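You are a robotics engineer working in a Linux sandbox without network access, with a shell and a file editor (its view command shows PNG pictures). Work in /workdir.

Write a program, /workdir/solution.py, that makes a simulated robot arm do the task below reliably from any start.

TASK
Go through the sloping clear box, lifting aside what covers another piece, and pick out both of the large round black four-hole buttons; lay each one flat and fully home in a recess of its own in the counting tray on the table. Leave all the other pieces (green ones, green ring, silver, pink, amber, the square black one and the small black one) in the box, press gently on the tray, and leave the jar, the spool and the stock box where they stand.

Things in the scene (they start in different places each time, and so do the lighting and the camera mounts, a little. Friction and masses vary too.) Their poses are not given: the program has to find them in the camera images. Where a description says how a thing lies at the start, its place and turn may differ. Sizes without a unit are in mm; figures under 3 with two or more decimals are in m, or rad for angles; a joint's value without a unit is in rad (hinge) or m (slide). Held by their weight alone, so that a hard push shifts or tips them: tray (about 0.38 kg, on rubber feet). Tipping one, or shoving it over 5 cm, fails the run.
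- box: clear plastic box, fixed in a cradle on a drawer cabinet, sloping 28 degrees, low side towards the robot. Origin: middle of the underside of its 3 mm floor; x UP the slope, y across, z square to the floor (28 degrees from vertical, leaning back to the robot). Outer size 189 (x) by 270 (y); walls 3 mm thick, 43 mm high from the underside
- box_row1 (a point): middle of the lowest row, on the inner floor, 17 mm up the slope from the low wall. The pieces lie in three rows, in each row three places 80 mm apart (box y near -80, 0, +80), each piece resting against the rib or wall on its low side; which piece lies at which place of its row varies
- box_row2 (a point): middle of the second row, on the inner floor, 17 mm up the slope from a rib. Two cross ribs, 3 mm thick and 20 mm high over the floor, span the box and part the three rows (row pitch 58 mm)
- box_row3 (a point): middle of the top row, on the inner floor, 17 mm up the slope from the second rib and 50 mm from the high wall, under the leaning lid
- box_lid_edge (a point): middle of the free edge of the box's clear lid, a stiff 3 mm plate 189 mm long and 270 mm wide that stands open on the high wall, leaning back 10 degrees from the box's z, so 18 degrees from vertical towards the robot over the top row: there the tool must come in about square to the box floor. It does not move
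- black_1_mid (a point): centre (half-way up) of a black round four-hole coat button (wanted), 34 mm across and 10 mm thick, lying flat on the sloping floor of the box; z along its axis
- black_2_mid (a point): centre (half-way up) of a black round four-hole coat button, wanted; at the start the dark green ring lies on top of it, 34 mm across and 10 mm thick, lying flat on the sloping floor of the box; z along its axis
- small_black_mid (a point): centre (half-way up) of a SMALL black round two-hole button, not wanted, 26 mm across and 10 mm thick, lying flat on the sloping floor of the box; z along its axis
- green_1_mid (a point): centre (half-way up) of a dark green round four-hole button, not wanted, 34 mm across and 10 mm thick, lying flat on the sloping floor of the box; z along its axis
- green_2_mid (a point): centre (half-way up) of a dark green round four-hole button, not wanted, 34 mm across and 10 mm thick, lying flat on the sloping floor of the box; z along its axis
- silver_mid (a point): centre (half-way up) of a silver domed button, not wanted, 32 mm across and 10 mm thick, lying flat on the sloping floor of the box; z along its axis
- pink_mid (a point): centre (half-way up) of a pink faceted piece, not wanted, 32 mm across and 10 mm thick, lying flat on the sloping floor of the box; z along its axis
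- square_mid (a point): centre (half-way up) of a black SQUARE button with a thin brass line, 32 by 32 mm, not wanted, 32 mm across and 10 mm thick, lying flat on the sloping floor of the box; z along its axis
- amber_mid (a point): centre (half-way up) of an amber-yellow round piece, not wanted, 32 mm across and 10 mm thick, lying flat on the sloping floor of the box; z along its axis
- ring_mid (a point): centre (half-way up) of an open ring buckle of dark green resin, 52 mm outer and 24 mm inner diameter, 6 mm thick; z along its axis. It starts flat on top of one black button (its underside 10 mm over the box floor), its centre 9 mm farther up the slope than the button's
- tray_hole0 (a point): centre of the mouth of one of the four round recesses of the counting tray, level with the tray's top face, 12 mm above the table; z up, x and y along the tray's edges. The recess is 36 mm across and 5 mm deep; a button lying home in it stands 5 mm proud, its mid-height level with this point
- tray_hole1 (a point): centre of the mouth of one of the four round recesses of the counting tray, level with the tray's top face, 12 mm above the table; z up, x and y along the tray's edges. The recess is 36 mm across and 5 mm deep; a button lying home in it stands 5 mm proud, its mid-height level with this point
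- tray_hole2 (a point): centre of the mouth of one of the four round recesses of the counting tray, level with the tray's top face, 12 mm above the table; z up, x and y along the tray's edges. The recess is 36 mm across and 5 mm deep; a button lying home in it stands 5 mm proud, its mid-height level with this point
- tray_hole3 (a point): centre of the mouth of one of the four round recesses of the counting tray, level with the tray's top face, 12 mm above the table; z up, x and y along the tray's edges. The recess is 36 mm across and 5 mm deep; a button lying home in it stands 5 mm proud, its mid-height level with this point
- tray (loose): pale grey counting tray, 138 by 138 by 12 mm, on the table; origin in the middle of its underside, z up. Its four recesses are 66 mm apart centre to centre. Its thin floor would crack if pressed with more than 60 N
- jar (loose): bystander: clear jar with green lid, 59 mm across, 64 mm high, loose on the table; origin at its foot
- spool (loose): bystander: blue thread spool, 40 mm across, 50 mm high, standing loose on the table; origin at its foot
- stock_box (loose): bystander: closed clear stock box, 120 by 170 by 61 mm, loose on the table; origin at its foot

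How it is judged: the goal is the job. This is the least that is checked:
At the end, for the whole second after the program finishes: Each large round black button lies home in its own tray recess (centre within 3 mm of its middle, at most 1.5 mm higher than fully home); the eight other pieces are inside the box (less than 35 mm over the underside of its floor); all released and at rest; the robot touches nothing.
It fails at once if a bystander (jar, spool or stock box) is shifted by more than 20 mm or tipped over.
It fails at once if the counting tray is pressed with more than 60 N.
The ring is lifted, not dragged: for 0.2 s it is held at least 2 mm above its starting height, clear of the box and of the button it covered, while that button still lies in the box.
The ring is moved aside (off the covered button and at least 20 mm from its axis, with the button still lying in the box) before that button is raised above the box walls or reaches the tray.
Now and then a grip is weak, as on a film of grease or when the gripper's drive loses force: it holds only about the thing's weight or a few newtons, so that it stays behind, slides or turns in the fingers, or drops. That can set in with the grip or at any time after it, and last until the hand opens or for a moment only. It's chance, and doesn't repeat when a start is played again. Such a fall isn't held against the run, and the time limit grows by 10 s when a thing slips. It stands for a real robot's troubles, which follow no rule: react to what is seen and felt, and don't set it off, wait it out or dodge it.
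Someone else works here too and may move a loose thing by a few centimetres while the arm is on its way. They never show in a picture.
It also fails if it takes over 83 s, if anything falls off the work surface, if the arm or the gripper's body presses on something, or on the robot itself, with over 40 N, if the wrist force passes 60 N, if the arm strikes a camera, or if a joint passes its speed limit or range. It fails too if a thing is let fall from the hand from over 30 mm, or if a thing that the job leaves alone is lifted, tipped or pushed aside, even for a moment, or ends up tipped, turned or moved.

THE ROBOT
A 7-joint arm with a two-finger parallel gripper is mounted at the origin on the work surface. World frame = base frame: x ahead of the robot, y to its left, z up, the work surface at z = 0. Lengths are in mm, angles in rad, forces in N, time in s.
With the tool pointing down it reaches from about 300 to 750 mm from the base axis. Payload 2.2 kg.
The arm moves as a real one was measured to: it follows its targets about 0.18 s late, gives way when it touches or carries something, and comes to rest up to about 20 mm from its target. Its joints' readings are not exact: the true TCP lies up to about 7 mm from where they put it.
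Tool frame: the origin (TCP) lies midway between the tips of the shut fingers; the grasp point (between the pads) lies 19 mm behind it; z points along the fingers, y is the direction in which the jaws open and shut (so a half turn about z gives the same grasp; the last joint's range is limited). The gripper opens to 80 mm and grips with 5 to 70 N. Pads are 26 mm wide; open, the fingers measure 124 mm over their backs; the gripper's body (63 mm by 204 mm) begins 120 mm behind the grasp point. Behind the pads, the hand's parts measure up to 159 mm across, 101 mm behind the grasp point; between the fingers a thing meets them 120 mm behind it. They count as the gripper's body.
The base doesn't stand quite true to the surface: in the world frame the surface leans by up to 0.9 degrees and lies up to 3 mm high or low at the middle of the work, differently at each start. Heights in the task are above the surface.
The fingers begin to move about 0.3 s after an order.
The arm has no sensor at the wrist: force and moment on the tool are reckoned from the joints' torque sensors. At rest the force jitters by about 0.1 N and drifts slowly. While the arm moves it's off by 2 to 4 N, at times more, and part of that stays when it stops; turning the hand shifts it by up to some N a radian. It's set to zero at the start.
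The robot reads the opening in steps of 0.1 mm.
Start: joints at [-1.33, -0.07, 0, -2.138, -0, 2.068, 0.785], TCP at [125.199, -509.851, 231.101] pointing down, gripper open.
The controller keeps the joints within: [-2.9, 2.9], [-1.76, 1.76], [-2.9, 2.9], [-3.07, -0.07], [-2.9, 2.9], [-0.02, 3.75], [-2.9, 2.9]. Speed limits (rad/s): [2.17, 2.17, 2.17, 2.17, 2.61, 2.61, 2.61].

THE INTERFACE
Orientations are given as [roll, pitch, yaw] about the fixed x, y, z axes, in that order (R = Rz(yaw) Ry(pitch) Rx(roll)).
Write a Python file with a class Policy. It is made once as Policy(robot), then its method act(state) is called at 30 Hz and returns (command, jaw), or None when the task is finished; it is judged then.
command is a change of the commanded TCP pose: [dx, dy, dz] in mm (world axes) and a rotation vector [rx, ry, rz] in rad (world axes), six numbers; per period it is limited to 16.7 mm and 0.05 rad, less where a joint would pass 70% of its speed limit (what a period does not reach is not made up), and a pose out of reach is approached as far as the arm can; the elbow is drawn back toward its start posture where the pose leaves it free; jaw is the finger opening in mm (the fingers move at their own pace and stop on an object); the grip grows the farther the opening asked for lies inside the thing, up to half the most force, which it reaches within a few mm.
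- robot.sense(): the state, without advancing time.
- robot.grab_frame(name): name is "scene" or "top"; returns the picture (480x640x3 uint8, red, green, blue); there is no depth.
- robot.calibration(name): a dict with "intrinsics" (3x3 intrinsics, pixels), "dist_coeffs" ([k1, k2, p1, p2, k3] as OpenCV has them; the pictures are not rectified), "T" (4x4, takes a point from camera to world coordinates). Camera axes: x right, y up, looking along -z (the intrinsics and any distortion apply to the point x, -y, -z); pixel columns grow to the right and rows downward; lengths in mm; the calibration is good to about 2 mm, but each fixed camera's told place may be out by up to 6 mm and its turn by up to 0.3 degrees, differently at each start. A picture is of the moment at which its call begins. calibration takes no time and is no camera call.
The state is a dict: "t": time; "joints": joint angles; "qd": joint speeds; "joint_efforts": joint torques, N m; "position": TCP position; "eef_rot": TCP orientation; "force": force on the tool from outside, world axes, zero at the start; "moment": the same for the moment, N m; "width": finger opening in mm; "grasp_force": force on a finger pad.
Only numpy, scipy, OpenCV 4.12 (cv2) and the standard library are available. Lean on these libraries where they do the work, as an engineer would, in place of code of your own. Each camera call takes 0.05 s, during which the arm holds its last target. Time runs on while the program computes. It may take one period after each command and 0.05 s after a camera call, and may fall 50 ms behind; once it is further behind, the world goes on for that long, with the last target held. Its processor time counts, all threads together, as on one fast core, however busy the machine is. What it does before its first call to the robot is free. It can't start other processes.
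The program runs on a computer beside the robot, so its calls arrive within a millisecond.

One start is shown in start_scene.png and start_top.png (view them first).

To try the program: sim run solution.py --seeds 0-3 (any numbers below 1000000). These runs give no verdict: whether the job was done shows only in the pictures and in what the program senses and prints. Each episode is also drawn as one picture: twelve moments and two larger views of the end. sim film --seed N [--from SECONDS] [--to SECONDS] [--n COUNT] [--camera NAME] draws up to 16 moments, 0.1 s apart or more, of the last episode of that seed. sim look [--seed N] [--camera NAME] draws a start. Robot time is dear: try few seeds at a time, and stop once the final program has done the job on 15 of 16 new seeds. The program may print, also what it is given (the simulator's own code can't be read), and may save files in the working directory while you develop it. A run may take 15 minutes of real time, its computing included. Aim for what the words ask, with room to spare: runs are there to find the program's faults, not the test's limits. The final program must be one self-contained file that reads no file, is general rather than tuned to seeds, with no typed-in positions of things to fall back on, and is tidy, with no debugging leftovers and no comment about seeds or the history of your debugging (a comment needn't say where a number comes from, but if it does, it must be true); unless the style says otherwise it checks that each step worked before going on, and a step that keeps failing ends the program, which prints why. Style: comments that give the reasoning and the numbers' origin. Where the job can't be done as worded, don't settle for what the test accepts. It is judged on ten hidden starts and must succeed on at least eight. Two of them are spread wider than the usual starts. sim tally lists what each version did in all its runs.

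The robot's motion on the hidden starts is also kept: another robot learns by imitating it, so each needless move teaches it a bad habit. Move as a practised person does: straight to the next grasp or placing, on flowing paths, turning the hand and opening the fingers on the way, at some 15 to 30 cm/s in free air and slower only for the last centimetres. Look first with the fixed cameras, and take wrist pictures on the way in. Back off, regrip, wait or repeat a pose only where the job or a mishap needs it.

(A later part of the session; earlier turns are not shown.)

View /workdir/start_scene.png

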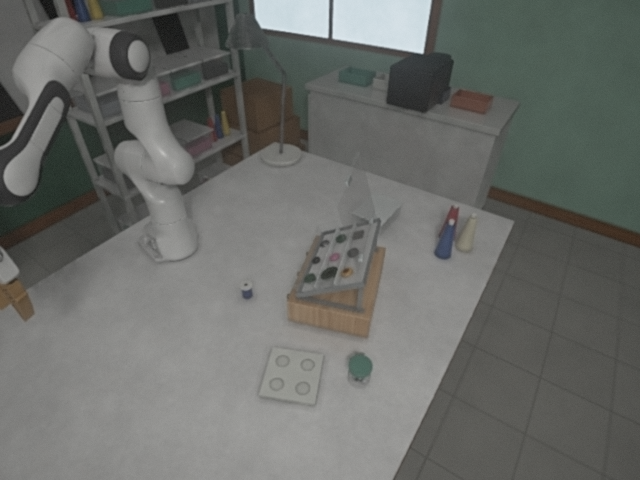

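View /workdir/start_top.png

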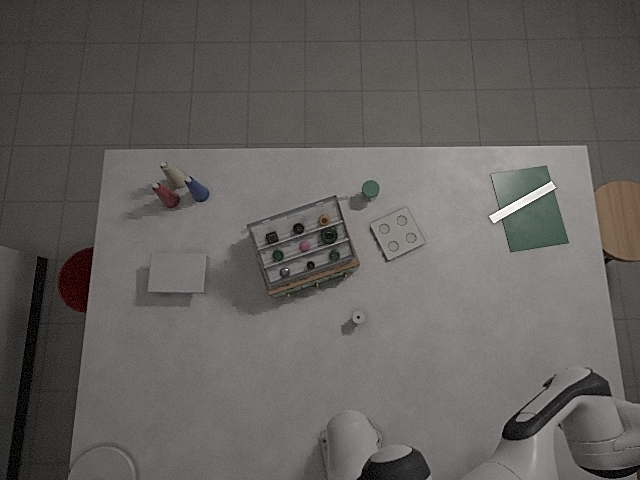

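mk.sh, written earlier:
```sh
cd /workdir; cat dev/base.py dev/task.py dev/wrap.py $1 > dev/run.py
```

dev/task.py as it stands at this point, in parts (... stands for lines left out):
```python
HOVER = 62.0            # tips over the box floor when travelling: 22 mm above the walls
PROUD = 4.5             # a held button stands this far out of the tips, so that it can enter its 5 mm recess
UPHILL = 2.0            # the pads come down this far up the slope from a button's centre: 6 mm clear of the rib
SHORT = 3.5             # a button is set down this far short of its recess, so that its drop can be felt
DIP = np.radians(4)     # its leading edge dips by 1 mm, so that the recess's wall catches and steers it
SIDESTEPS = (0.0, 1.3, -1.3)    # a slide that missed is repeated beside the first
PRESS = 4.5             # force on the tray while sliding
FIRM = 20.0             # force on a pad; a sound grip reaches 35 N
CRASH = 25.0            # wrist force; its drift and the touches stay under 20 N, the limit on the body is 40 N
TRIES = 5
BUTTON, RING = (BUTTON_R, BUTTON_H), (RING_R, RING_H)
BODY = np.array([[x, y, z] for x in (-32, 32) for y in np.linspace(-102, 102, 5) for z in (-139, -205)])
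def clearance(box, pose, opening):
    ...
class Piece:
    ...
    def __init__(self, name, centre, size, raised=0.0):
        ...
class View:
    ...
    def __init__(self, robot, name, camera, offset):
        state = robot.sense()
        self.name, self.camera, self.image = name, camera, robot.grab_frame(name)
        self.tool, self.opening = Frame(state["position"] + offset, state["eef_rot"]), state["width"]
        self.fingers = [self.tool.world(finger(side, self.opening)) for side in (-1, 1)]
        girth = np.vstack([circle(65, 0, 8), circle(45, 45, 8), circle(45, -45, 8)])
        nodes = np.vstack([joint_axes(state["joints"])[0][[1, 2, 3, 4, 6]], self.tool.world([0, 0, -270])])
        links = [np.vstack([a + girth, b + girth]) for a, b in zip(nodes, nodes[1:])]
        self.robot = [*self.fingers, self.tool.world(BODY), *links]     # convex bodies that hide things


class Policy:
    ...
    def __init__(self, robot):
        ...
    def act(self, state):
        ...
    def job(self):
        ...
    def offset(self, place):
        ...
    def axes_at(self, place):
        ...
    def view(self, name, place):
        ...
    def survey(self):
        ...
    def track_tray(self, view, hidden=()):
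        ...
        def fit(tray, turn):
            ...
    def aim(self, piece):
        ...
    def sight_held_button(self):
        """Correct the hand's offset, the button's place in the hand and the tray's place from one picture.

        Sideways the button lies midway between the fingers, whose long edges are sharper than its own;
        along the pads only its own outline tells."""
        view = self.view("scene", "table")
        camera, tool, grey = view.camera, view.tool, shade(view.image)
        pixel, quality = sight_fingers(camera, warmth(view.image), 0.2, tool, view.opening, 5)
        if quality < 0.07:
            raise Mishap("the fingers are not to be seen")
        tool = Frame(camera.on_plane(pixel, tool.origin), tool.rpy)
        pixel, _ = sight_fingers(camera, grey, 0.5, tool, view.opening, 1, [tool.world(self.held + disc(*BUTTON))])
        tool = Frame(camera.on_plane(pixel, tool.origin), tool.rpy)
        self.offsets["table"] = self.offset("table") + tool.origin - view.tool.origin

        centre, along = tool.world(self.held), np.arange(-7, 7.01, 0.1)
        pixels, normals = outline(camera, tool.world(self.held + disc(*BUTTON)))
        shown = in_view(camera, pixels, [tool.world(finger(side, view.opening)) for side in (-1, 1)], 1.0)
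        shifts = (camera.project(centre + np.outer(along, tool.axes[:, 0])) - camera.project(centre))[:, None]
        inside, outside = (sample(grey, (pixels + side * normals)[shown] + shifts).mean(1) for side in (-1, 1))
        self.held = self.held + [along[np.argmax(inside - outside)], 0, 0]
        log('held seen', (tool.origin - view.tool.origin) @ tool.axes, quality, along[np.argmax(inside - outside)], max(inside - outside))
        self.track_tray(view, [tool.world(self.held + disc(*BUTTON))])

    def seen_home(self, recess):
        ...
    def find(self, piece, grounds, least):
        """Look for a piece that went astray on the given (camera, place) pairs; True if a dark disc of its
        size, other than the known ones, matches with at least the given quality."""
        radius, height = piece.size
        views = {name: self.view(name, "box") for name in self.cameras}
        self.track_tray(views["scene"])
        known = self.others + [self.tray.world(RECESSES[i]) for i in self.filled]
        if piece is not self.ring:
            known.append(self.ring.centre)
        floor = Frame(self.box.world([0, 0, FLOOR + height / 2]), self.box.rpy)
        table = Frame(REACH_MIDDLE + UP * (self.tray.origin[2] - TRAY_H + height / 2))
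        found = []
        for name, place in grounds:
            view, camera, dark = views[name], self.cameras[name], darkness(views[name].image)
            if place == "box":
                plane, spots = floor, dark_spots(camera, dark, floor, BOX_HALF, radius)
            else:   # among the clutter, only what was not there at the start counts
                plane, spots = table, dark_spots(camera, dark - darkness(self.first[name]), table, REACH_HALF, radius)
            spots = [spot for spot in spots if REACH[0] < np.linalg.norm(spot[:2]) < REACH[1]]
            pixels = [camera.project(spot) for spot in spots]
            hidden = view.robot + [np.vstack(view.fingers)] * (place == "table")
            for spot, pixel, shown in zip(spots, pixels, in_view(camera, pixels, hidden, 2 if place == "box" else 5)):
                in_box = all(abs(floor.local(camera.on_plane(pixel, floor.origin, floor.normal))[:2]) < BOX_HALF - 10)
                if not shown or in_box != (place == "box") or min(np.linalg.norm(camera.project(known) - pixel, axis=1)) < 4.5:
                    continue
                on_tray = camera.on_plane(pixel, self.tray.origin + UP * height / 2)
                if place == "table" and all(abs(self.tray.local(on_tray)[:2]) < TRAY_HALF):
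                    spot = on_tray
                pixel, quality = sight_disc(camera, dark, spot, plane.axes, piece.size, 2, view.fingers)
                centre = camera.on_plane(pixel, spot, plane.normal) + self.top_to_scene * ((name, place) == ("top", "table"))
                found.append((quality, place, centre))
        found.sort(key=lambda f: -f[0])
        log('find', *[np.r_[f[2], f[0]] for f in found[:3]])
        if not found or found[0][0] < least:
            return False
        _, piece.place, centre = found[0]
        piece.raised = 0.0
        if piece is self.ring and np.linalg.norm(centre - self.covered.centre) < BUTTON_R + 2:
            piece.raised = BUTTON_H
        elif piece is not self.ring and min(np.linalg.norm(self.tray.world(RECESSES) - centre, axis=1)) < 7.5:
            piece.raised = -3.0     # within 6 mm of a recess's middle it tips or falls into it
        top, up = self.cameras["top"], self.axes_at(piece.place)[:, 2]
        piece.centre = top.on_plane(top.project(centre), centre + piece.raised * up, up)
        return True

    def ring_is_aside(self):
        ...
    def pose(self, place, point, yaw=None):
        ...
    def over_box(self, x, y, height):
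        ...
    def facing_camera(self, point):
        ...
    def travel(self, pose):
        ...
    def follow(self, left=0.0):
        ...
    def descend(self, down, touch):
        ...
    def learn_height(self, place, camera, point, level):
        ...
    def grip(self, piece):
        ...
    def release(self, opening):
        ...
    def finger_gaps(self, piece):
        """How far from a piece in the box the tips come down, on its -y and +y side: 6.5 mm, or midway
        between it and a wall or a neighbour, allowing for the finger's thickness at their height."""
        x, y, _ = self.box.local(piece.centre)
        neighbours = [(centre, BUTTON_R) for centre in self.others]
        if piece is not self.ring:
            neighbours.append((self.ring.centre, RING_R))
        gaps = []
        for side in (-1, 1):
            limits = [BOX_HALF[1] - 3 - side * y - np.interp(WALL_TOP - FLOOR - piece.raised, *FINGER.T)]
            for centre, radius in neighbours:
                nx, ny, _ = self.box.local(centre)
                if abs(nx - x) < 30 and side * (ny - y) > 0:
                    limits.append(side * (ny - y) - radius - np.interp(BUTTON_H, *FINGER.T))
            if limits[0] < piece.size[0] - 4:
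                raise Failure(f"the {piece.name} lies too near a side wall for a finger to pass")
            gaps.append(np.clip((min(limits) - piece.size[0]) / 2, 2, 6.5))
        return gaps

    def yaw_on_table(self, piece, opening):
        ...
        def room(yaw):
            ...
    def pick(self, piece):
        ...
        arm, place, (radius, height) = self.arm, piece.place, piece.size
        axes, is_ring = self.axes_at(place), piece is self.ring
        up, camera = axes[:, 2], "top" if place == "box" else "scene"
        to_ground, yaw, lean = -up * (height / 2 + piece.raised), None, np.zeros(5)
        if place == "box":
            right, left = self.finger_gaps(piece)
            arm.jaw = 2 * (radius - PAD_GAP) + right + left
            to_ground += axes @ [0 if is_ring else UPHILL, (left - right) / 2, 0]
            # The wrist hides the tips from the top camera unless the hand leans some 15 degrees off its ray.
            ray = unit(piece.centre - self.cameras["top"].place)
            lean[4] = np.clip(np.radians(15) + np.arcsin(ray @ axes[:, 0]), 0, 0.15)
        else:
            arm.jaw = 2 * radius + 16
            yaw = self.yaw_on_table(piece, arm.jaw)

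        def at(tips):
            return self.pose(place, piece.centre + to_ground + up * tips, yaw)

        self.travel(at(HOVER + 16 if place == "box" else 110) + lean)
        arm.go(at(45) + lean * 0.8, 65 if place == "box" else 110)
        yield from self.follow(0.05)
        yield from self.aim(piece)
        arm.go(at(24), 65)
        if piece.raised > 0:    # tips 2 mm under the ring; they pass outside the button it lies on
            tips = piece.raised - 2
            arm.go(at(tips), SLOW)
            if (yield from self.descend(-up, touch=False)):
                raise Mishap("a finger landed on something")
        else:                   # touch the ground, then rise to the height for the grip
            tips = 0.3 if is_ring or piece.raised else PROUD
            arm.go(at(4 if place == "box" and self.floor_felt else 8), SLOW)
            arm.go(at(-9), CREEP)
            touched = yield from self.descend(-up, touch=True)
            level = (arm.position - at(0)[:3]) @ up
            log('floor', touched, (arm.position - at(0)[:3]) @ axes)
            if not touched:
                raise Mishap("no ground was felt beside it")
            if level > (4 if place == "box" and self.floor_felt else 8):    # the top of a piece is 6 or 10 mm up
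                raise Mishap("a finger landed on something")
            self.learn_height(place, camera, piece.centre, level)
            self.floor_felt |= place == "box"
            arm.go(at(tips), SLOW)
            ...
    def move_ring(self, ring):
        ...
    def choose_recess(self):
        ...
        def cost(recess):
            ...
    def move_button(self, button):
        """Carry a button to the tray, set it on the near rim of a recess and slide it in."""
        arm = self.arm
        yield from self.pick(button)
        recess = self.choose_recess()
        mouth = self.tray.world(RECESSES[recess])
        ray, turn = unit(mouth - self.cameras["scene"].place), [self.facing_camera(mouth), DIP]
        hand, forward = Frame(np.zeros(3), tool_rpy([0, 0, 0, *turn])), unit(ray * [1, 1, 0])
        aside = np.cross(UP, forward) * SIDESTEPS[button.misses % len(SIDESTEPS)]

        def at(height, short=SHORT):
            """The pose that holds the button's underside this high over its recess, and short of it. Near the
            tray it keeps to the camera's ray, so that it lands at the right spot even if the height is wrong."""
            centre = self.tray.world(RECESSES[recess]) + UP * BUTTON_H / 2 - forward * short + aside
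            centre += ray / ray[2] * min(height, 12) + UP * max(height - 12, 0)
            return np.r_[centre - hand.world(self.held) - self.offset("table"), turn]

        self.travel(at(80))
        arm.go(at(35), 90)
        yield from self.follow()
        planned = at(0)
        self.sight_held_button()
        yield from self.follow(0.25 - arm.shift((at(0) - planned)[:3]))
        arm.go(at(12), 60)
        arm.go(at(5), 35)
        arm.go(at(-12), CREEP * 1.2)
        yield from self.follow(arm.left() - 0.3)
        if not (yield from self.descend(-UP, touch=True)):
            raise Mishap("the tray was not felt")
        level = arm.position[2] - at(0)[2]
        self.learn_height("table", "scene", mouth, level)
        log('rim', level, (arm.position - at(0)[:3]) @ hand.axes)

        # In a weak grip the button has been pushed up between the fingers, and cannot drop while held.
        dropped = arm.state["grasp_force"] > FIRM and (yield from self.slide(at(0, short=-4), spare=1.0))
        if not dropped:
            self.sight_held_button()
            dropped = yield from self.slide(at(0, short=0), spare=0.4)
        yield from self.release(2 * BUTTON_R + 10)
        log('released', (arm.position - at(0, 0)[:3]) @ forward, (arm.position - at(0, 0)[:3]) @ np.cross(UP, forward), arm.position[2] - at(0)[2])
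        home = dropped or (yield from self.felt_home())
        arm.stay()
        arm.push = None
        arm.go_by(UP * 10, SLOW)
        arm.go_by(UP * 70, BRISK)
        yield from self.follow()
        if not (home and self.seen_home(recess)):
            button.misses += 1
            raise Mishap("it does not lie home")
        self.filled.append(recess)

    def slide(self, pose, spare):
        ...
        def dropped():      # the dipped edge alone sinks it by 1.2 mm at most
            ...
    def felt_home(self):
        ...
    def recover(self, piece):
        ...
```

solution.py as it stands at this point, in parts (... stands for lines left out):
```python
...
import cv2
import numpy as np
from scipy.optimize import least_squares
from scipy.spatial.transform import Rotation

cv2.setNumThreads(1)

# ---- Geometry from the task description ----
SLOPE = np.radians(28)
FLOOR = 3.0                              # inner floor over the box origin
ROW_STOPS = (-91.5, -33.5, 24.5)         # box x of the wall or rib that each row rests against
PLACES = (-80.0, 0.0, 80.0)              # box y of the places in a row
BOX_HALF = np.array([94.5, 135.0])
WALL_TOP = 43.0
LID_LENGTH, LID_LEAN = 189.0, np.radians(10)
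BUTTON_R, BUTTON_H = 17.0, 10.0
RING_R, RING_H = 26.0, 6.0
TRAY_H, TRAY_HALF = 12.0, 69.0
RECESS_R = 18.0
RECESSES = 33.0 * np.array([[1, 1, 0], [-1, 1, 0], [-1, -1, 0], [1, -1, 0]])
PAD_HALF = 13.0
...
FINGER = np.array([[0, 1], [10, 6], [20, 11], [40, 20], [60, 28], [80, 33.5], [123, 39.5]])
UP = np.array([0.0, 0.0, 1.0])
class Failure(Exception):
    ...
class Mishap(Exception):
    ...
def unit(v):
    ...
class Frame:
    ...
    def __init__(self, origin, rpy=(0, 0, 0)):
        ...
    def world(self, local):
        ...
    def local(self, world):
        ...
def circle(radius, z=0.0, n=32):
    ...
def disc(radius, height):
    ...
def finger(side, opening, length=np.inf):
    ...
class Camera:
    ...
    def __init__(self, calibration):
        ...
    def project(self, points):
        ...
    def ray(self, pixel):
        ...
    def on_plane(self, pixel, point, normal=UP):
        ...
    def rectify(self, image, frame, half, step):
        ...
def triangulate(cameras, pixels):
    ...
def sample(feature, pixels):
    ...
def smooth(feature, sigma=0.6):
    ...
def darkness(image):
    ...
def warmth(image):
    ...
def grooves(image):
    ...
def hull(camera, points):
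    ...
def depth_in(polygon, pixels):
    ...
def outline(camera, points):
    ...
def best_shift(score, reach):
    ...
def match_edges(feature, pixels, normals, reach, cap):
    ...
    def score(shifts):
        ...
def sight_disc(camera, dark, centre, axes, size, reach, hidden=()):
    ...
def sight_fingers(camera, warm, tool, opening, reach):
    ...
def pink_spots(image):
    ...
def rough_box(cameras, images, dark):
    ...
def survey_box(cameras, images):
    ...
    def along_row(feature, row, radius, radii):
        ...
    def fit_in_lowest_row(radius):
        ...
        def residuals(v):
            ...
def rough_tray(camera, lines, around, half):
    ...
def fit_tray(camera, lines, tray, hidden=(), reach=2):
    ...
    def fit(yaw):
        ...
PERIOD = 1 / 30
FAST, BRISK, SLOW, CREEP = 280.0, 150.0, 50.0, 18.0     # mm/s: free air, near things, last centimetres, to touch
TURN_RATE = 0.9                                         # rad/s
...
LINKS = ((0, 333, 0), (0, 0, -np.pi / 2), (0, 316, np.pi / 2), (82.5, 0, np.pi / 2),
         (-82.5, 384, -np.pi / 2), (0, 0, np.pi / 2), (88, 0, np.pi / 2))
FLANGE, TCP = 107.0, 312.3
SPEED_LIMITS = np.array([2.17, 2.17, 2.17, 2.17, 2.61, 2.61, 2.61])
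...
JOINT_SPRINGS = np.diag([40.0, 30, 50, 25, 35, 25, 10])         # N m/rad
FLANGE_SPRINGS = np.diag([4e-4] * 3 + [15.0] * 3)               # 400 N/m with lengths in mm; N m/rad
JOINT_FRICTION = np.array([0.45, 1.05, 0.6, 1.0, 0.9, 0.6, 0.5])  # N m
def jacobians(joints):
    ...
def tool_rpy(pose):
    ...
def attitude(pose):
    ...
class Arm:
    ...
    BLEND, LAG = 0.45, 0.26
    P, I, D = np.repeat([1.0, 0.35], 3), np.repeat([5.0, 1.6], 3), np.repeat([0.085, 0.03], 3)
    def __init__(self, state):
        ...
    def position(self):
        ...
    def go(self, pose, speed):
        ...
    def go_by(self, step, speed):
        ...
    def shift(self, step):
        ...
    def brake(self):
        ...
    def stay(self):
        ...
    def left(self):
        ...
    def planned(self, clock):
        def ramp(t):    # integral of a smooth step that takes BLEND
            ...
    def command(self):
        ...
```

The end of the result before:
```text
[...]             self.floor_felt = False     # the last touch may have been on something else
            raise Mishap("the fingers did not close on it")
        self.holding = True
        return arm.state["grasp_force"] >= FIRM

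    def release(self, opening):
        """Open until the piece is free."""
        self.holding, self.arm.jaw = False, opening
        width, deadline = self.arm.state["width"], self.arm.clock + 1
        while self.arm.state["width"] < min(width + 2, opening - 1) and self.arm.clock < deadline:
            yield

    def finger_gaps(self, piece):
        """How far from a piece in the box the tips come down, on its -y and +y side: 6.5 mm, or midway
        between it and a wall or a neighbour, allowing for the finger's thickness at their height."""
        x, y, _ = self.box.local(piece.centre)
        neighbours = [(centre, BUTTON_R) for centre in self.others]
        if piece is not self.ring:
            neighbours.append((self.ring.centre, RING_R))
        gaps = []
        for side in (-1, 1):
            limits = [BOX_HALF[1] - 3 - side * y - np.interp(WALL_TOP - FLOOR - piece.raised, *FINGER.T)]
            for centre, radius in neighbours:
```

```bash
cd /workdir; python3 - <<'E'
p='dev/task.py'; s=open(p).read()
def rep(a,b):
    global s
    assert s.count(a)==1,a
    s=s.replace(a,b)
rep("""            to_ground += axes @ [0 if is_ring else UPHILL, (left - right) / 2, 0]
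""","""            # The pads keep 5 mm off the ribs, also for a piece that has come to lean on one.
            x = self.box.local(piece.centre)[0]
            stop = min(ROW_STOPS, key=lambda stop: abs(stop + BUTTON_R - x))
            pads = np.clip(x + (0 if is_ring else UPHILL), stop + PAD_HALF + 5, stop + ROW_ROOM - PAD_HALF - 5)
            to_ground += axes @ [pads - x, (left - right) / 2, 0]
""")
rep("""            yaw = self.yaw_on_table(piece, arm.jaw)
""","""            yaw = self.yaw_on_table(piece, arm.jaw)
            beside = self.tray.local(piece.centre) * [1, 1, 0]
            if 0 < max(abs(beside)) - TRAY_HALF < radius + 5:   # keep the pads off the tray's edge
                to_ground += 4 * self.tray.axes @ (np.sign(beside) * (abs(beside) == max(abs(beside))))
""")
rep("""            if level > (4 if place == "box" and self.floor_felt else 8):    # the top of a piece is 6 or 10 mm up
                raise Mishap("a finger landed on something")
            self.learn_height(place, camera, piece.centre, level)
            self.floor_felt |= place == "box"
""","""            if level < (4 if place == "box" and self.floor_felt else 8):    # the top of a piece is 6 or 10 mm up
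                self.learn_height(place, camera, piece.centre, level)
                self.floor_felt |= place == "box"
            elif is_ring and level < BUTTON_H + 2:     # it has slid half off its button: take it from there
                tips += level
            else:
                raise Mishap("a finger landed on something")
""")
rep("arm.go(at(-12), CREEP * 1.2)","arm.go(at(-15), CREEP * 1.2)")
rep("self.name, self.camera, self.image = name, camera, robot.grab_frame(name)","self.camera, self.image = camera, robot.grab_frame(name)")
open(p,'w').write(s)
p='dev/base.py'; s=open(p).read()
rep("PLACES = (","ROW_ROOM = 55.0                          # from there to the next rib\nPLACES = (")
open(p,'w').write(s)
E
sh dev/mk.sh dev/injB.py; for k in 19 21 25; do sim run dev/run.py --seeds $k > /tmp/o$k.txt & done; wait; for k in 19 21 25; do echo ==== $k; cut -c1-200 /tmp/o$k.txt; done
```

```text
==== 19
seed 19: ran (35.86 s, 0.07 s of it while the program computed)
  peaks (forces smoothed over 0.04 s; joint_speed as a share of its limit): {'wrist_N': 9.73, 'joint_speed': 0.4}
  printed:
    inject 1 1.35
    0.00 survey [590.22, 168.5, 148.3] [0.05, -28.12, 1.36] [41.5, 0.75, 8.0] [-7.5, -80.6, 16.0] tray [524.64, -144.3, 9.93] [0.85, 0.93, 0.0] 0.64 0.38
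    3.77 aim [-5.53, 5.58, -2.44] piece [-0.76, -0.09, 0.0] 0.44
    5.14 floor True [0.03, -0.17, 1.69]
    6.01 grip 29.4 35.31
    The free button: it slipped out of the fingers
    9.88 find [516.86, -55.95, 2.93, 0.39] [516.82, -55.53, 2.93, 0.3] [571.51, 92.96, 146.34, 0.18]
    12.22 aim [-8.51, 12.57, -4.12] piece [-0.0, 0.23, 0.0] 0.29
    13.72 floor True [0.06, -0.16, -0.54]
    14.66 grip 29.16 35.02
    16.52 held seen [1.66, 1.57, 0.12] 0.26 -0.0 0.45
    17.91 rim -1.04 [-0.1, -0.32, -0.01]
    18.57 slide True -3.48 3.91
    18.94 released 3.29 0.06 -3.65
    19.64 tray moved [-1.47, 0.82, 0.0] 0.12 0.41
    19.64 home [0.8, -0.26, 0.0] 0.21
    The free button is placed
    21.66 aim [-5.79, 4.37, -4.5] piece [0.62, 0.11, -0.0] 0.32
    23.02 grip 48.76 29.67
    The ring is placed
    26.29 aim [-5.11, 5.2, -4.13] piece [-0.43, 0.62, -0.0] 0.42
    27.66 floor True [-0.1, 0.18, -0.84]
    28.52 grip 29.28 35.36
    30.86 held seen [-4.27, -0.91, -0.32] 0.26 7.0 0.38
    32.14 rim 1.28 [-0.5, -0.99, -0.04]
    32.91 slide True -1.28 5.67
    33.27 released 4.85 0.9 -4.38
    33.94 tray moved [-0.96, 0.23, 0.0] 0.12 0.4
    33.94 home [0.64, -0.97, 0.0] 0.2
    The covered button is placed
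    /workdir/data/run037.pkl
seed 19 drawn, picture: /workdir/pics/film_49_19.png
1 run
==== 21
seed 21: ran (43.92 s, 0.13 s of it while the program computed)
  peaks (forces smoothed over 0.04 s; joint_speed as a share of its limit): {'wrist_N': 7.39, 'joint_speed': 0.53}
  printed:
    inject 3 0.09
    0.00 survey [621.02, 142.59, 152.08] [-0.12, -27.95, 2.2] [41.5, -80.55, 8.0] [-7.5, -81.35, 16.0] tray [530.73, -280.57, 18.65] [-0.35, -0.36, -0.0] 0.64 0.42
    3.58 aim [-0.44, 3.43, 3.22] piece [0.15, -0.03, -0.0] 0.34
    4.92 floor True [0.06, 0.04, 2.41]
    5.82 grip 29.28 35.41
    8.02 held seen [-2.21, -1.72, -0.17] 0.24 2.0 0.47
    9.30 rim 0.39 [0.09, -0.55, 0.01]
    10.03 slide True -1.97 5.43
    10.40 released 3.59 0.2 -3.68
    11.07 tray moved [-2.0, 2.0, -0.0] 0.09 0.41
    11.07 home [0.79, -0.73, -0.0] 0.18
    The free button is placed
    12.95 aim [0.97, 3.39, 1.24] piece [0.78, -0.01, 0.0] 0.26
    14.32 grip 48.52 35.32
    The ring is placed
    17.28 aim [-0.53, 3.09, 0.44] piece [-0.51, 0.56, 0.0] 0.33
    18.58 floor True [0.04, -1.79, 0.38]
    19.48 grip 29.28 35.46
    The covered button: it slipped out of the fingers
    21.82 find [595.37, 60.66, 146.05, 0.22] [228.86, 199.91, 11.65, 0.16] [190.59, 249.98, 11.65, 0.13]
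    23.55 aim [-0.29, 3.2, 0.14] piece [-5.21, 0.12, -0.0] 0.19
    24.85 floor True [-0.02, -1.49, 0.28]
    25.75 grip 29.28 35.44
    28.08 held seen [-0.12, 0.21, -0.01] 0.24 -6.9 0.47
    29.50 rim -2.0 [0.28, -1.2, 0.02]
    30.10 slide True -2.83 4.26
    30.47 released 0.55 -0.12 -2.38
    31.17 tray moved [-0.12, -1.22, 0.0] 0.61 0.43
    31.17 home [-10.44, 7.45, 0.0] 0.12
    The covered button: it does not lie home
    33.42 find [477.26, -290.67, 23.65, 0.45] [477.09, -291.56, 23.65, 0.27] [235.19, 205.26, 11.65, 0.16]
    35.57 aim [1.1, 6.12, 2.43] piece [-0.28, -1.02, 0.0] 0.28
    36.80 floor True [0.04, 0.29, 4.16]
    37.80 grip 28.92 35.04
    38.90 held seen [0.0, 1.13, -0.0] 0.22 -0.3 0.43
    38.90 tray moved [-0.49, 0.18, 0.0] -0.32 0.4
    40.25 rim -1.0 [0.08, -0.03, 0.01]
    40.92 slide True -2.76 2.73
    41.28 released 1.63 -0.14 -2.74
    41.95 home [-0.04, -0.52, 0.0] 0.16
    The covered button is placed
    /workdir/data/run038.pkl
seed 21 drawn, picture: /workdir/pics/film_48_21.png
1 run
==== 25
seed 25: ran (42.85 s, 0.12 s of it while the program computed)
  peaks (forces smoothed over 0.04 s; joint_speed as a share of its limit): {'wrist_N': 13.51, 'joint_speed': 0.54}
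  printed:
    inject 2 0.25
    0.00 survey [576.98, 92.44, 136.98] [-0.1, -27.98, 9.66] [41.5, -80.43, 8.0] [-7.5, -81.07, 16.0] tray [559.15, -314.09, 5.46] [-1.16, -1.47, 0.0] 0.6 0.41
    3.33 aim [-6.69, 0.71, -11.12] piece [0.06, 0.3, 0.0] 0.39
    4.63 floor True [0.03, 0.66, 2.81]
    5.50 grip 29.28 35.47
    7.70 held seen [-3.13, -0.46, -0.23] 0.34 1.9 0.39
    9.12 rim -2.72 [0.06, -0.56, 0.0]
    9.78 slide True -1.9 4.95
    10.15 released 3.27 -0.41 -4.3
    10.82 tray moved [-1.42, 0.46, 0.0] -0.01 0.39
    10.82 home [0.29, 0.41, 0.0] 0.21
    The free button is placed
    12.73 aim [-6.13, 0.06, -14.06] piece [0.49, 0.07, -0.0] 0.25
    14.10 grip 48.64 33.96
    The ring: it slipped out of the fingers
    16.20 find
    18.07 find [577.63, 19.4, 137.74, 0.19] [224.95, 227.57, -3.54, 0.11]
    19.87 aim [-6.13, 0.35, -14.04] piece [0.1, -1.09, -0.0] 0.2
    21.30 grip 43.92 28.79
    The ring: the grip is weak
    The ring: it slipped out of the fingers
    22.47 find [577.38, 33.96, 138.88, 0.17]
    24.13 find [575.56, 34.15, 137.94, 0.19] [247.21, 198.4, -3.54, 0.13] [219.84, 227.0, -3.54, 0.11]
    25.93 aim [-7.21, -1.08, -14.73] piece [0.21, 1.05, -0.0] 0.18
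    26.93 floor True [-4.2, 0.33, 9.84]
    27.83 grip 36.06 3.96
    The ring: the fingers did not close on it
    28.90 find [575.98, 49.77, 139.53, 0.15] [575.23, 34.55, 137.81, 0.13]
    30.53 find [574.63, 47.1, 138.58, 0.17] [245.47, 197.42, -3.54, 0.14] [573.58, 34.24, 136.91, 0.13]
    32.30 aim [-7.25, -1.49, -10.07] piece [-0.46, 2.55, 0.0] 0.16
    33.23 floor True [-1.38, 0.18, 13.58]
    The ring: a finger landed on something
    34.27 find [574.64, 48.62, 138.72, 0.17] [573.74, 33.89, 136.96, 0.13]
    35.90 find [574.64, 48.62, 138.72, 0.17] [243.14, 196.23, -3.54, 0.15] [573.7, 33.5, 136.91, 0.13]
    37.70 aim [-7.24, -0.3, -11.28] piece [0.24, 1.19, -0.0] 0.16
    38.63 floor True [-3.4, 0.37, 13.28]
    The ring: a finger landed on something
    39.67 find [574.64, 48.92, 138.75, 0.17] [575.66, 33.76, 137.96, 0.12]
    41.30 find [574.64, 49.07, 138.76, 0.17] [243.3, 196.23, -3.54, 0.15] [577.46, 28.68, 138.46, 0.12]
    Stopped: the ring could not be placed in 5 tries
    /workdir/data/run039.pkl
seed 25 drawn, picture: /workdir/pics/film_50_25.png
1 run
```

```bash
cd /workdir/dev; cat pb.py; python3 pb.py 39:18.07,24.13,30.53,41.3; sim film --seed 25 --from 14 --to 29 --n 16
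```

View /workdir/dev/f.png

```text
import sys
from lib import *
out=[]
for arg in sys.argv[1:]:
  n,ts=arg.split(':');d=pickle.load(open('../data/run%03d.pkl'%int(n),'rb'))
  for name,st,im in d['pics']:
    if not any(abs(st['t']-float(t))<.2 for t in ts.split(',')): continue
    u=proj(d['cal'][name],[600,150,150])[0].astype(int);z=cv2.convertScaleAbs(cv2.resize(im[u[1]-60:u[1]+60,u[0]-60:u[0]+60],(480,480),interpolation=cv2.INTER_CUBIC),alpha=1.4)
    cv2.putText(z,'%s %s %.1f'%(n,name,st['t']),(5,15),0,.5,(255,0,0));out.append(z)
out+=[out[0]*0]*(-len(out)%4)
cv2.imwrite('f.png',np.vstack([np.hstack(out[i:i+4]) for i in range(0,len(out),4)])[...,::-1])
picture: /workdir/dev/pics/part_0_25.png
```

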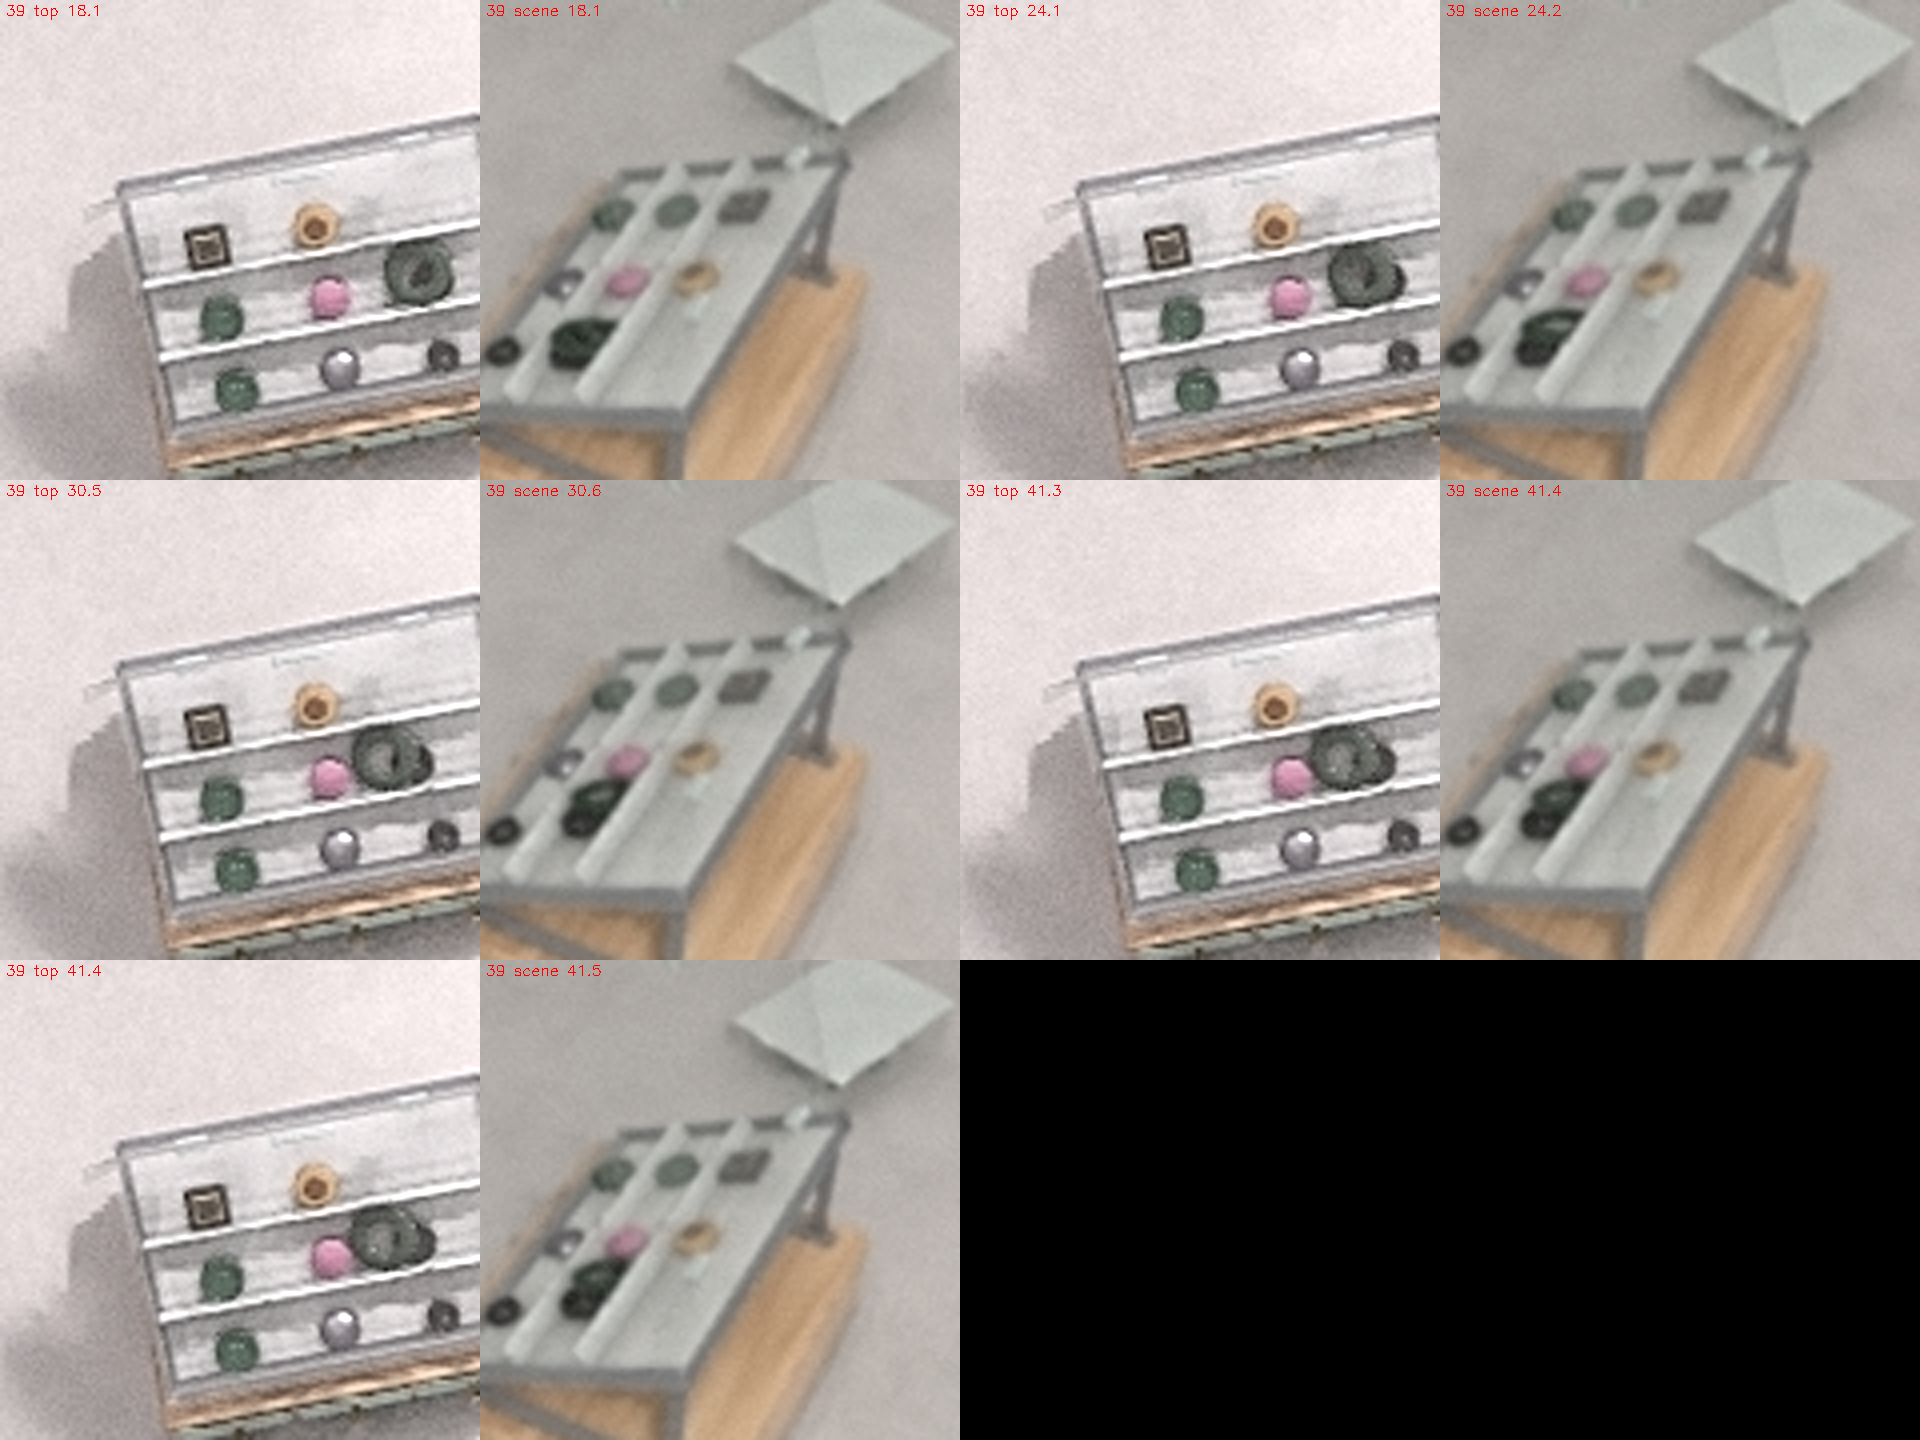

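```bash
cd /workdir; python3 - <<'E'
p='dev/task.py'; s=open(p).read()
def rep(a,b):
    global s
    assert s.count(a)==1,a
    s=s.replace(a,b)
rep("""            if level < (4 if place == "box" and self.floor_felt else 8):    # the top of a piece is 6 or 10 mm up
                self.learn_height(place, camera, piece.centre, level)
                self.floor_felt |= place == "box"
            elif is_ring and level < BUTTON_H + 2:     # it has slid half off its button: take it from there
                tips += level
            else:
                raise Mishap("a finger landed on something")
""","""            if level > (4 if place == "box" and self.floor_felt else 8):    # the top of a piece is 6 or 10 mm up
                raise Mishap("a finger landed on something")
            self.learn_height(place, camera, piece.centre, level)
            self.floor_felt |= place == "box"
""")
rep("""        if piece is self.ring and np.linalg.norm(centre - self.covered.centre) < BUTTON_R + 2:
            piece.raised = BUTTON_H
        elif piece is not self.ring and""","""        if piece is not self.ring and""")
rep("""            gaps.append(np.clip((min(limits) - piece.size[0]) / 2, 2, 6.5))
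""","""            gap = np.clip((min(limits) - piece.size[0]) / 2, 2, 6.5)
            # A ring that slipped may lie askew on its button: the fingers reach the floor outside both.
            bx, by, _ = self.box.local(self.covered.centre)
            if piece is self.ring and abs(bx - x) < 30 and side * (by - y) < 28:
                gap = max(gap, side * (by - y) + BUTTON_R + 4 - RING_R)
            gaps.append(gap)
""")
rep("np.arange(-7, 7.01, 0.1)","np.arange(-10, 10.01, 0.1)")
open(p,'w').write(s)
E
cat > dev/injC.py <<'E'
_P3=Policy
class Policy(_P3):
    def slide(s,pose,spare):
        s.dr=yield from super().slide(pose,spare); return s.dr
    def release(s,opening):
        yield from super().release(opening)
        if getattr(s,'dr',0):
            s.dr=0; yield from s.felt_home()
E
sh dev/mk.sh dev/injB.py; cp dev/run.py dev/runB.py; sh dev/mk.sh dev/injC.py;  sim run dev/runB.py --seeds 25 > /tmp/o25.txt & sim run dev/run.py --seeds 30-33 > /tmp/oc.txt; wait; cut -c1-200 /tmp/o25.txt; grep -v "aim\|grip [0-9]\|floor" /tmp/oc.txt | cut -c1-200
```

```text
seed 25: ran (19.4 s, 0.13 s of it while the program computed)
  peaks (forces smoothed over 0.04 s; joint_speed as a share of its limit): {'wrist_N': 6.95, 'joint_speed': 0.52}
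  printed:
    inject 2 0.25
    0.00 survey [576.98, 92.44, 136.98] [-0.1, -27.98, 9.66] [41.5, -80.43, 8.0] [-7.5, -81.07, 16.0] tray [559.15, -314.09, 5.46] [-1.16, -1.47, 0.0] 0.6 0.41
    3.34 aim [-6.73, 0.92, -11.28] piece [0.03, 0.15, 0.0] 0.39
    4.64 floor True [0.01, 0.66, 2.77]
    5.51 grip 29.28 35.46
    7.71 held seen [-3.19, 0.01, -0.23] 0.33 1.8 0.38
    9.12 rim -2.71 [0.06, -0.54, 0.0]
    9.79 slide True -2.16 4.64
    10.16 released 3.5 -0.3 -4.25
    10.82 tray moved [-1.34, -0.23, 0.0] 0.24 0.4
    10.82 home [0.4, 0.14, 0.0] 0.22
    The free button is placed
    12.74 aim [-6.17, -0.01, -14.21] piece [0.49, 0.07, -0.0] 0.25
    14.11 grip 48.64 33.73
    The ring: the grip is weak
    The ring: it slipped out of the fingers
    16.18 find [564.57, 13.33, 130.37, 0.14] [553.62, -6.32, 122.92, 0.12] [580.95, 16.48, 139.22, 0.12]
    17.84 find [564.56, 12.72, 130.31, 0.13] [552.16, 13.61, 123.89, 0.12] [580.46, 18.67, 139.16, 0.12]
    Stopped: the ring is nowhere to be seen
    /workdir/data/run040.pkl
seed 25 drawn, picture: /workdir/pics/film_51_25.png
1 run
seed 30: ran (40.56 s, 0.12 s of it while the program computed)
  peaks (forces smoothed over 0.04 s; joint_speed as a share of its limit): {'wrist_N': 9.34, 'joint_speed': 0.6}
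  printed:
    0.00 survey [581.26, 133.34, 132.89] [-0.25, -28.19, 15.48] [41.5, 79.04, 8.0] [-7.5, 79.53, 16.0] tray [553.47, -252.23, 2.38] [-1.38, -1.72, 0.0] 0.67 0.4
    The free button: the grip is weak
    The free button: it slipped out of the fingers
    7.38 find [591.46, 219.66, 159.2, 0.44]
    13.41 held seen [-4.09, -1.05, -0.31] 0.28 1.1 0.49
    15.03 rim -5.3 [-0.14, -1.39, -0.01]
    15.72 slide True -2.72 6.1
    19.29 probe True 4.79
    19.29 released 4.36 0.21 1.41
    19.99 tray moved [-1.59, 0.29, 0.0] 0.62 0.45
    19.99 home [2.39, -1.14, 0.0] 0.18
    The free button is placed
    The ring is placed
    32.34 held seen [-0.18, 0.44, -0.01] 0.26 3.1 0.47
    33.59 rim 0.45 [0.24, -1.56, 0.02]
    34.29 slide True -1.76 3.58
    37.92 probe True 4.8
    37.92 released 1.99 -1.73 1.24
    38.59 tray moved [-0.87, 0.21, 0.0] -0.3 0.42
    38.59 home [1.84, -2.07, 0.0] 0.18
    The covered button is placed
    /workdir/data/run044.pkl
seed 31: ran (35.22 s, 0.08 s of it while the program computed)
  peaks (forces smoothed over 0.04 s; joint_speed as a share of its limit): {'wrist_N': 8.49, 'joint_speed': 0.55}; upsets: ['tray was moved 18 mm at 8.0 s']
  printed:
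    0.00 survey [620.95, 95.56, 149.99] [0.12, -28.38, 11.93] [41.5, 81.09, 8.0] [-7.5, -79.89, 16.0] tray [596.56, -312.64, 10.89] [-0.04, -0.27, 0.0] 0.58 0.42
    8.98 held seen [-3.05, -2.76, -0.26] 0.14 0.7 0.49
    8.98 tray moved [0.01, 18.17, 0.0] 0.44 0.4
    10.47 rim -1.55 [-0.19, -1.05, -0.01]
    11.10 slide True -3.24 4.99
    14.70 probe True 4.87
    14.70 released 2.05 -0.36 2.18
    15.37 tray moved [-1.19, 0.25, 0.0] 0.18 0.44
    15.37 home [1.79, -0.74, 0.0] 0.16
    The free button is placed
    The ring is placed
    27.05 held seen [0.44, 0.23, 0.04] 0.15 2.0 0.52
    28.40 rim -0.44 [0.38, -1.28, 0.03]
    29.03 slide True -3.4 3.19
    32.63 probe True 4.83
    32.63 released 2.12 -1.16 2.08
    33.30 tray moved [-1.39, 0.38, 0.0] -0.14 0.45
    33.30 home [2.0, -0.0, 0.0] 0.17
    The covered button is placed
    /workdir/data/run041.pkl
seed 32: ran (35.73 s, 0.13 s of it while the program computed)
  peaks (forces smoothed over 0.04 s; joint_speed as a share of its limit): {'wrist_N': 8.13, 'joint_speed': 0.39}
  printed:
    0.00 survey [577.4, 144.91, 141.51] [0.02, -28.21, 8.09] [41.5, -80.19, 8.0] [-7.5, 81.32, 16.0] tray [397.52, -306.13, 5.59] [-0.27, -0.63, 0.0] 0.64 0.46
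    8.05 held seen [-6.26, -0.6, -0.44] 0.17 1.8 0.5
    9.67 rim -3.72 [0.36, 0.05, 0.03]
    10.40 slide True -2.6 5.13
    14.03 probe True 4.85
    14.03 released 4.29 -0.43 1.58
    14.70 tray moved [-1.89, 0.08, 0.0] 1.12 0.5
    14.70 home [1.92, -0.44, 0.0] 0.15
    The free button is placed
    The ring is placed
    27.52 held seen [0.82, 1.1, 0.06] 0.17 0.7 0.43
    28.80 rim 0.63 [0.72, -0.71, 0.05]
    29.50 slide True -0.9 4.17
    33.10 probe True 5.28
    33.10 released 2.77 -0.79 1.68
    33.77 home [1.06, -0.9, 0.0] 0.15
    The covered button is placed
    /workdir/data/run043.pkl
seed 33: ran (34.01 s, 0.07 s of it while the program computed)
  peaks (forces smoothed over 0.04 s; joint_speed as a share of its limit): {'wrist_N': 7.57, 'joint_speed': 0.41}; upsets: ['tray was moved 18 mm at 7.6 s']
  printed:
    0.00 survey [596.64, 135.84, 144.27] [-0.12, -28.09, 6.64] [41.5, -79.18, 8.0] [-7.5, -78.41, 16.0] tray [551.13, -363.38, 10.54] [-0.1, 0.07, 0.0] 0.67 0.5
    8.28 held seen [-1.42, -1.52, -0.11] 0.15 1.7 0.35
    8.28 tray moved [18.84, 2.51, 0.0] 0.01 0.51
    9.66 rim -0.02 [0.72, -1.28, 0.05]
    10.36 slide True -1.95 3.49
    13.96 probe True 4.69
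    13.96 released 3.18 -1.55 1.63
    14.62 tray moved [-0.9, -0.77, 0.0] 0.4 0.51
    14.62 home [1.41, -0.9, 0.0] 0.13
    The free button is placed
    The ring is placed
    25.84 held seen [0.66, 0.07, 0.05] 0.13 -2.0 0.23
    25.84 tray moved [-0.53, 0.37, 0.0] -0.25 0.5
    27.19 rim -0.48 [0.93, 0.04, 0.07]
    27.82 slide True -3.13 5.5
    31.43 probe True 4.74
    31.43 released 1.44 -0.55 2.19
    32.09 tray moved [-0.88, 0.04, -0.0] -0.06 0.53
    32.09 home [2.58, -2.11, 0.0] 0.11
    The covered button is placed
    /workdir/data/run042.pkl
seed 30 drawn, picture: /workdir/pics/film_55_30.png
seed 31 drawn, picture: /workdir/pics/film_55_31.png
seed 32 drawn, picture: /workdir/pics/film_55_32.png
seed 33 drawn, picture: /workdir/pics/film_55_33.png
4 run
```

```bash
cd /workdir/dev; python3 pb.py 40:16.18,17.84
```

View /workdir/dev/f.png

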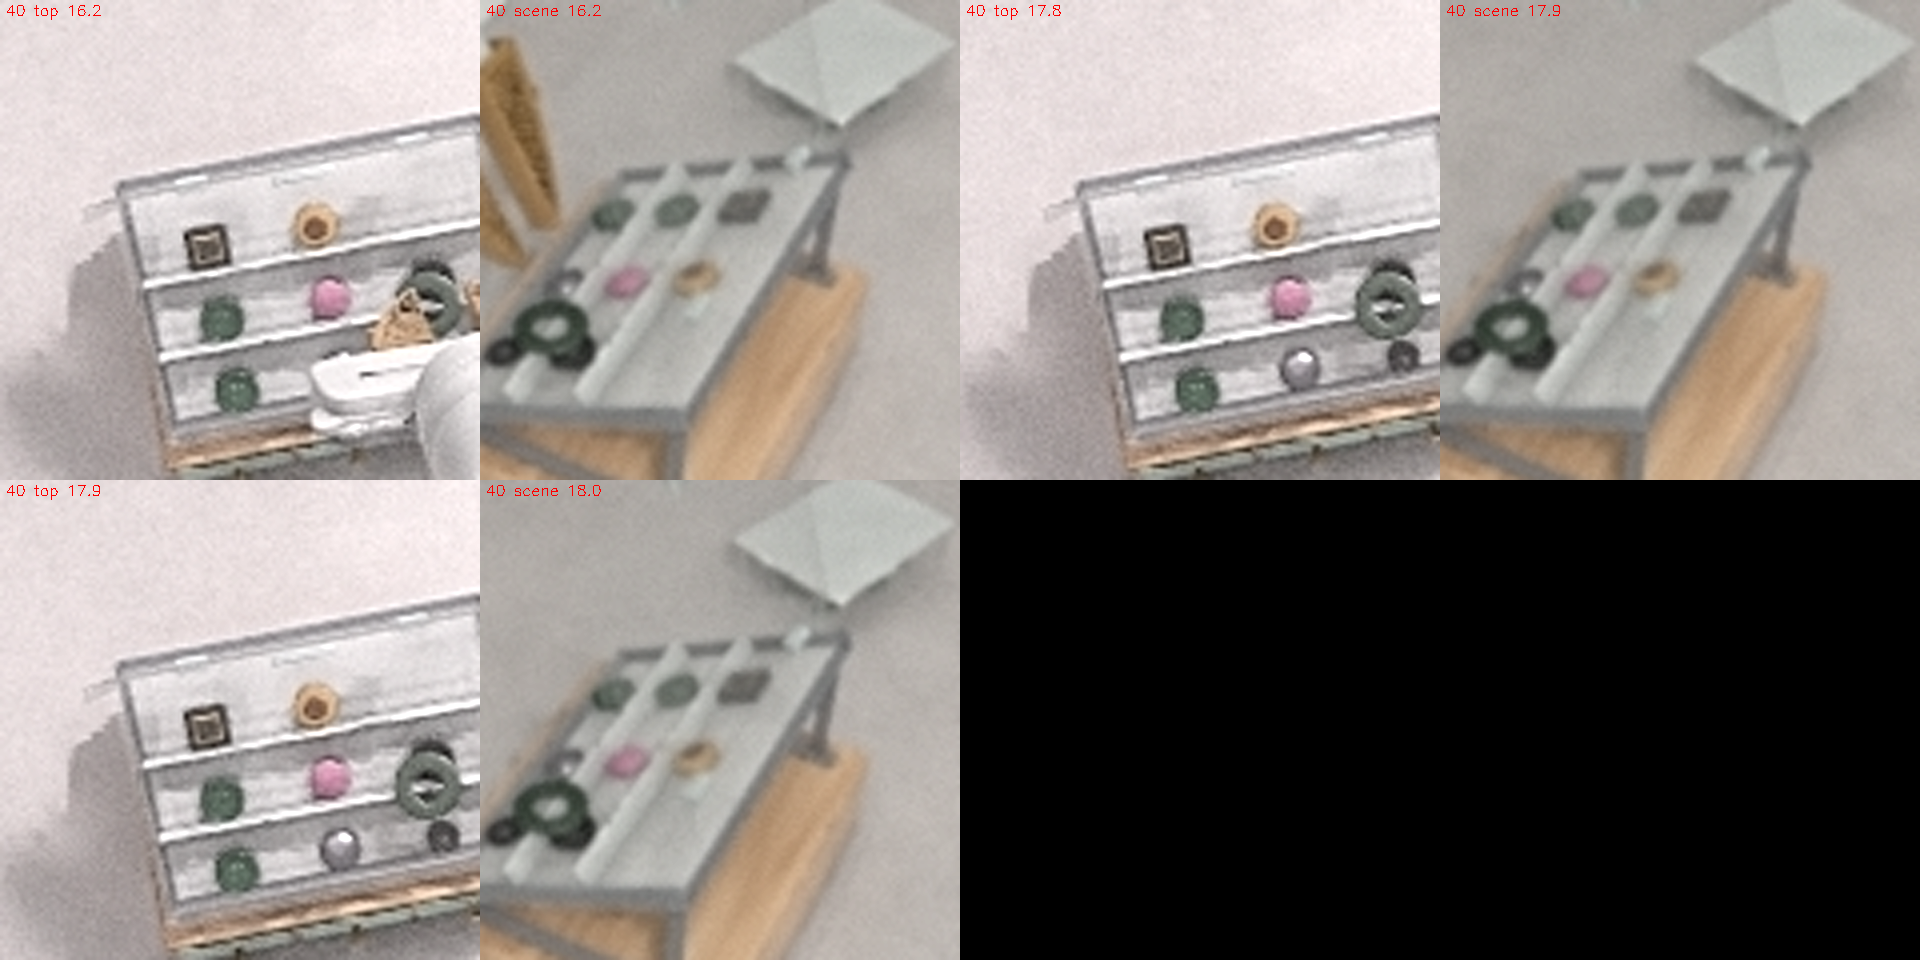

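```bash
cd /workdir/dev; sed -i 's/inner, outer = radii < radius - 2, abs(radii - radius - 5) < 3/inner, outer = abs(radii - radius + 8) < 6, abs(radii - radius - 5) < 3     # the ring has no dark middle/' base.py
cat > off.py <<'E'
import pickle,sys
exec(open('base.py').read()+open('task.py').read())
def log(*a,v=1):
    if a[0]=='find': print(*[x if isinstance(x,(str,bool)) else np.round(np.asarray(x,float),2).tolist() for x in a])
for n,ts,who in [(40,(16.18,17.84),'ring'),(39,(16.2,18.07,24.13,30.53),'ring'),(38,(21.82,33.42),'covered'),(37,(9.88,),'free'),(44,(7.38,),'free')]:
    d=pickle.load(open('../data/run%03d.pkl'%n,'rb'))
    class R:
        t=0
        def calibration(s,n): return d['cal'][n]
        def near(s,name=None): return min((p for p in d['pics'] if name in(None,p[0])),key=lambda p:abs(p[1]['t']-s.t))
        def sense(s): return s.near()[1]
        def grab_frame(s,name): return s.near(name)[2]
    r=R(); P=Policy(r); P.survey()
    if who=='covered': P.ring.centre=P.box.world([50,P.vacated,6])
    for t in ts:
        r.t=t-.05; print(n,t,end=' '); p=getattr(P,who)
        if P.find(p,[("top", "box"), ("top", "table"), ("scene", "table")],0.1): print('   local',P.box.local(p.centre).round(1))
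E
python3 off.py
```

```text
40 16.18 find [365.93, 116.45, -3.54, 0.14] [564.57, 13.94, 130.42, 0.14] [580.66, 18.03, 139.21, 0.12]
   local [-246.1   59.1  -28.3]
40 17.84 find [252.03, 199.27, -3.54, 0.14] [564.56, 12.72, 130.31, 0.13] [552.16, 13.61, 123.89, 0.12]
   local [-333.   159.8   18. ]
39 16.2 find [432.16, 139.31, -3.54, 0.14] [473.37, 122.36, -3.54, 0.1] [508.51, -285.0, 8.46, 0.09]
   local [-185.1   70.6  -60.7]
39 18.07 find [577.76, 19.42, 137.81, 0.19] [249.64, 199.67, -3.54, 0.14] [225.02, 227.64, -3.54, 0.11]
   local [ -9.8 -72.1   6. ]
39 24.13 find [575.53, 34.05, 137.92, 0.19] [247.48, 198.3, -3.54, 0.13] [513.78, -297.76, 8.46, 0.11]
   local [ -9.5 -57.3   6. ]
39 30.53 find [574.63, 47.1, 138.58, 0.17] [245.44, 197.65, -3.54, 0.14] [573.57, 34.57, 136.93, 0.13]
   local [ -8.  -44.3   6. ]
38 21.82 find [507.76, -234.6, 23.65, 0.51] [511.01, -238.21, 23.65, 0.32] [595.37, 60.66, 146.05, 0.22]
   local [-174.1 -373.2  -57.2]
38 33.42 find [507.18, -235.19, 23.65, 0.52] [477.26, -290.67, 23.65, 0.45] [510.21, -238.74, 23.65, 0.33]
   local [-174.6 -373.8  -56.9]
37 9.88 find [516.86, -55.95, 2.93, 0.39] [516.82, -55.53, 2.93, 0.3] [571.51, 92.96, 146.34, 0.18]
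   local [-137.9 -222.7  -90.9]
44 7.38 find [590.77, 220.4, 158.95, 0.43] [374.69, 344.8, -4.62, 0.27] [277.87, 343.69, -4.62, 0.16]
   local [40.9 81.3  8. ]
```

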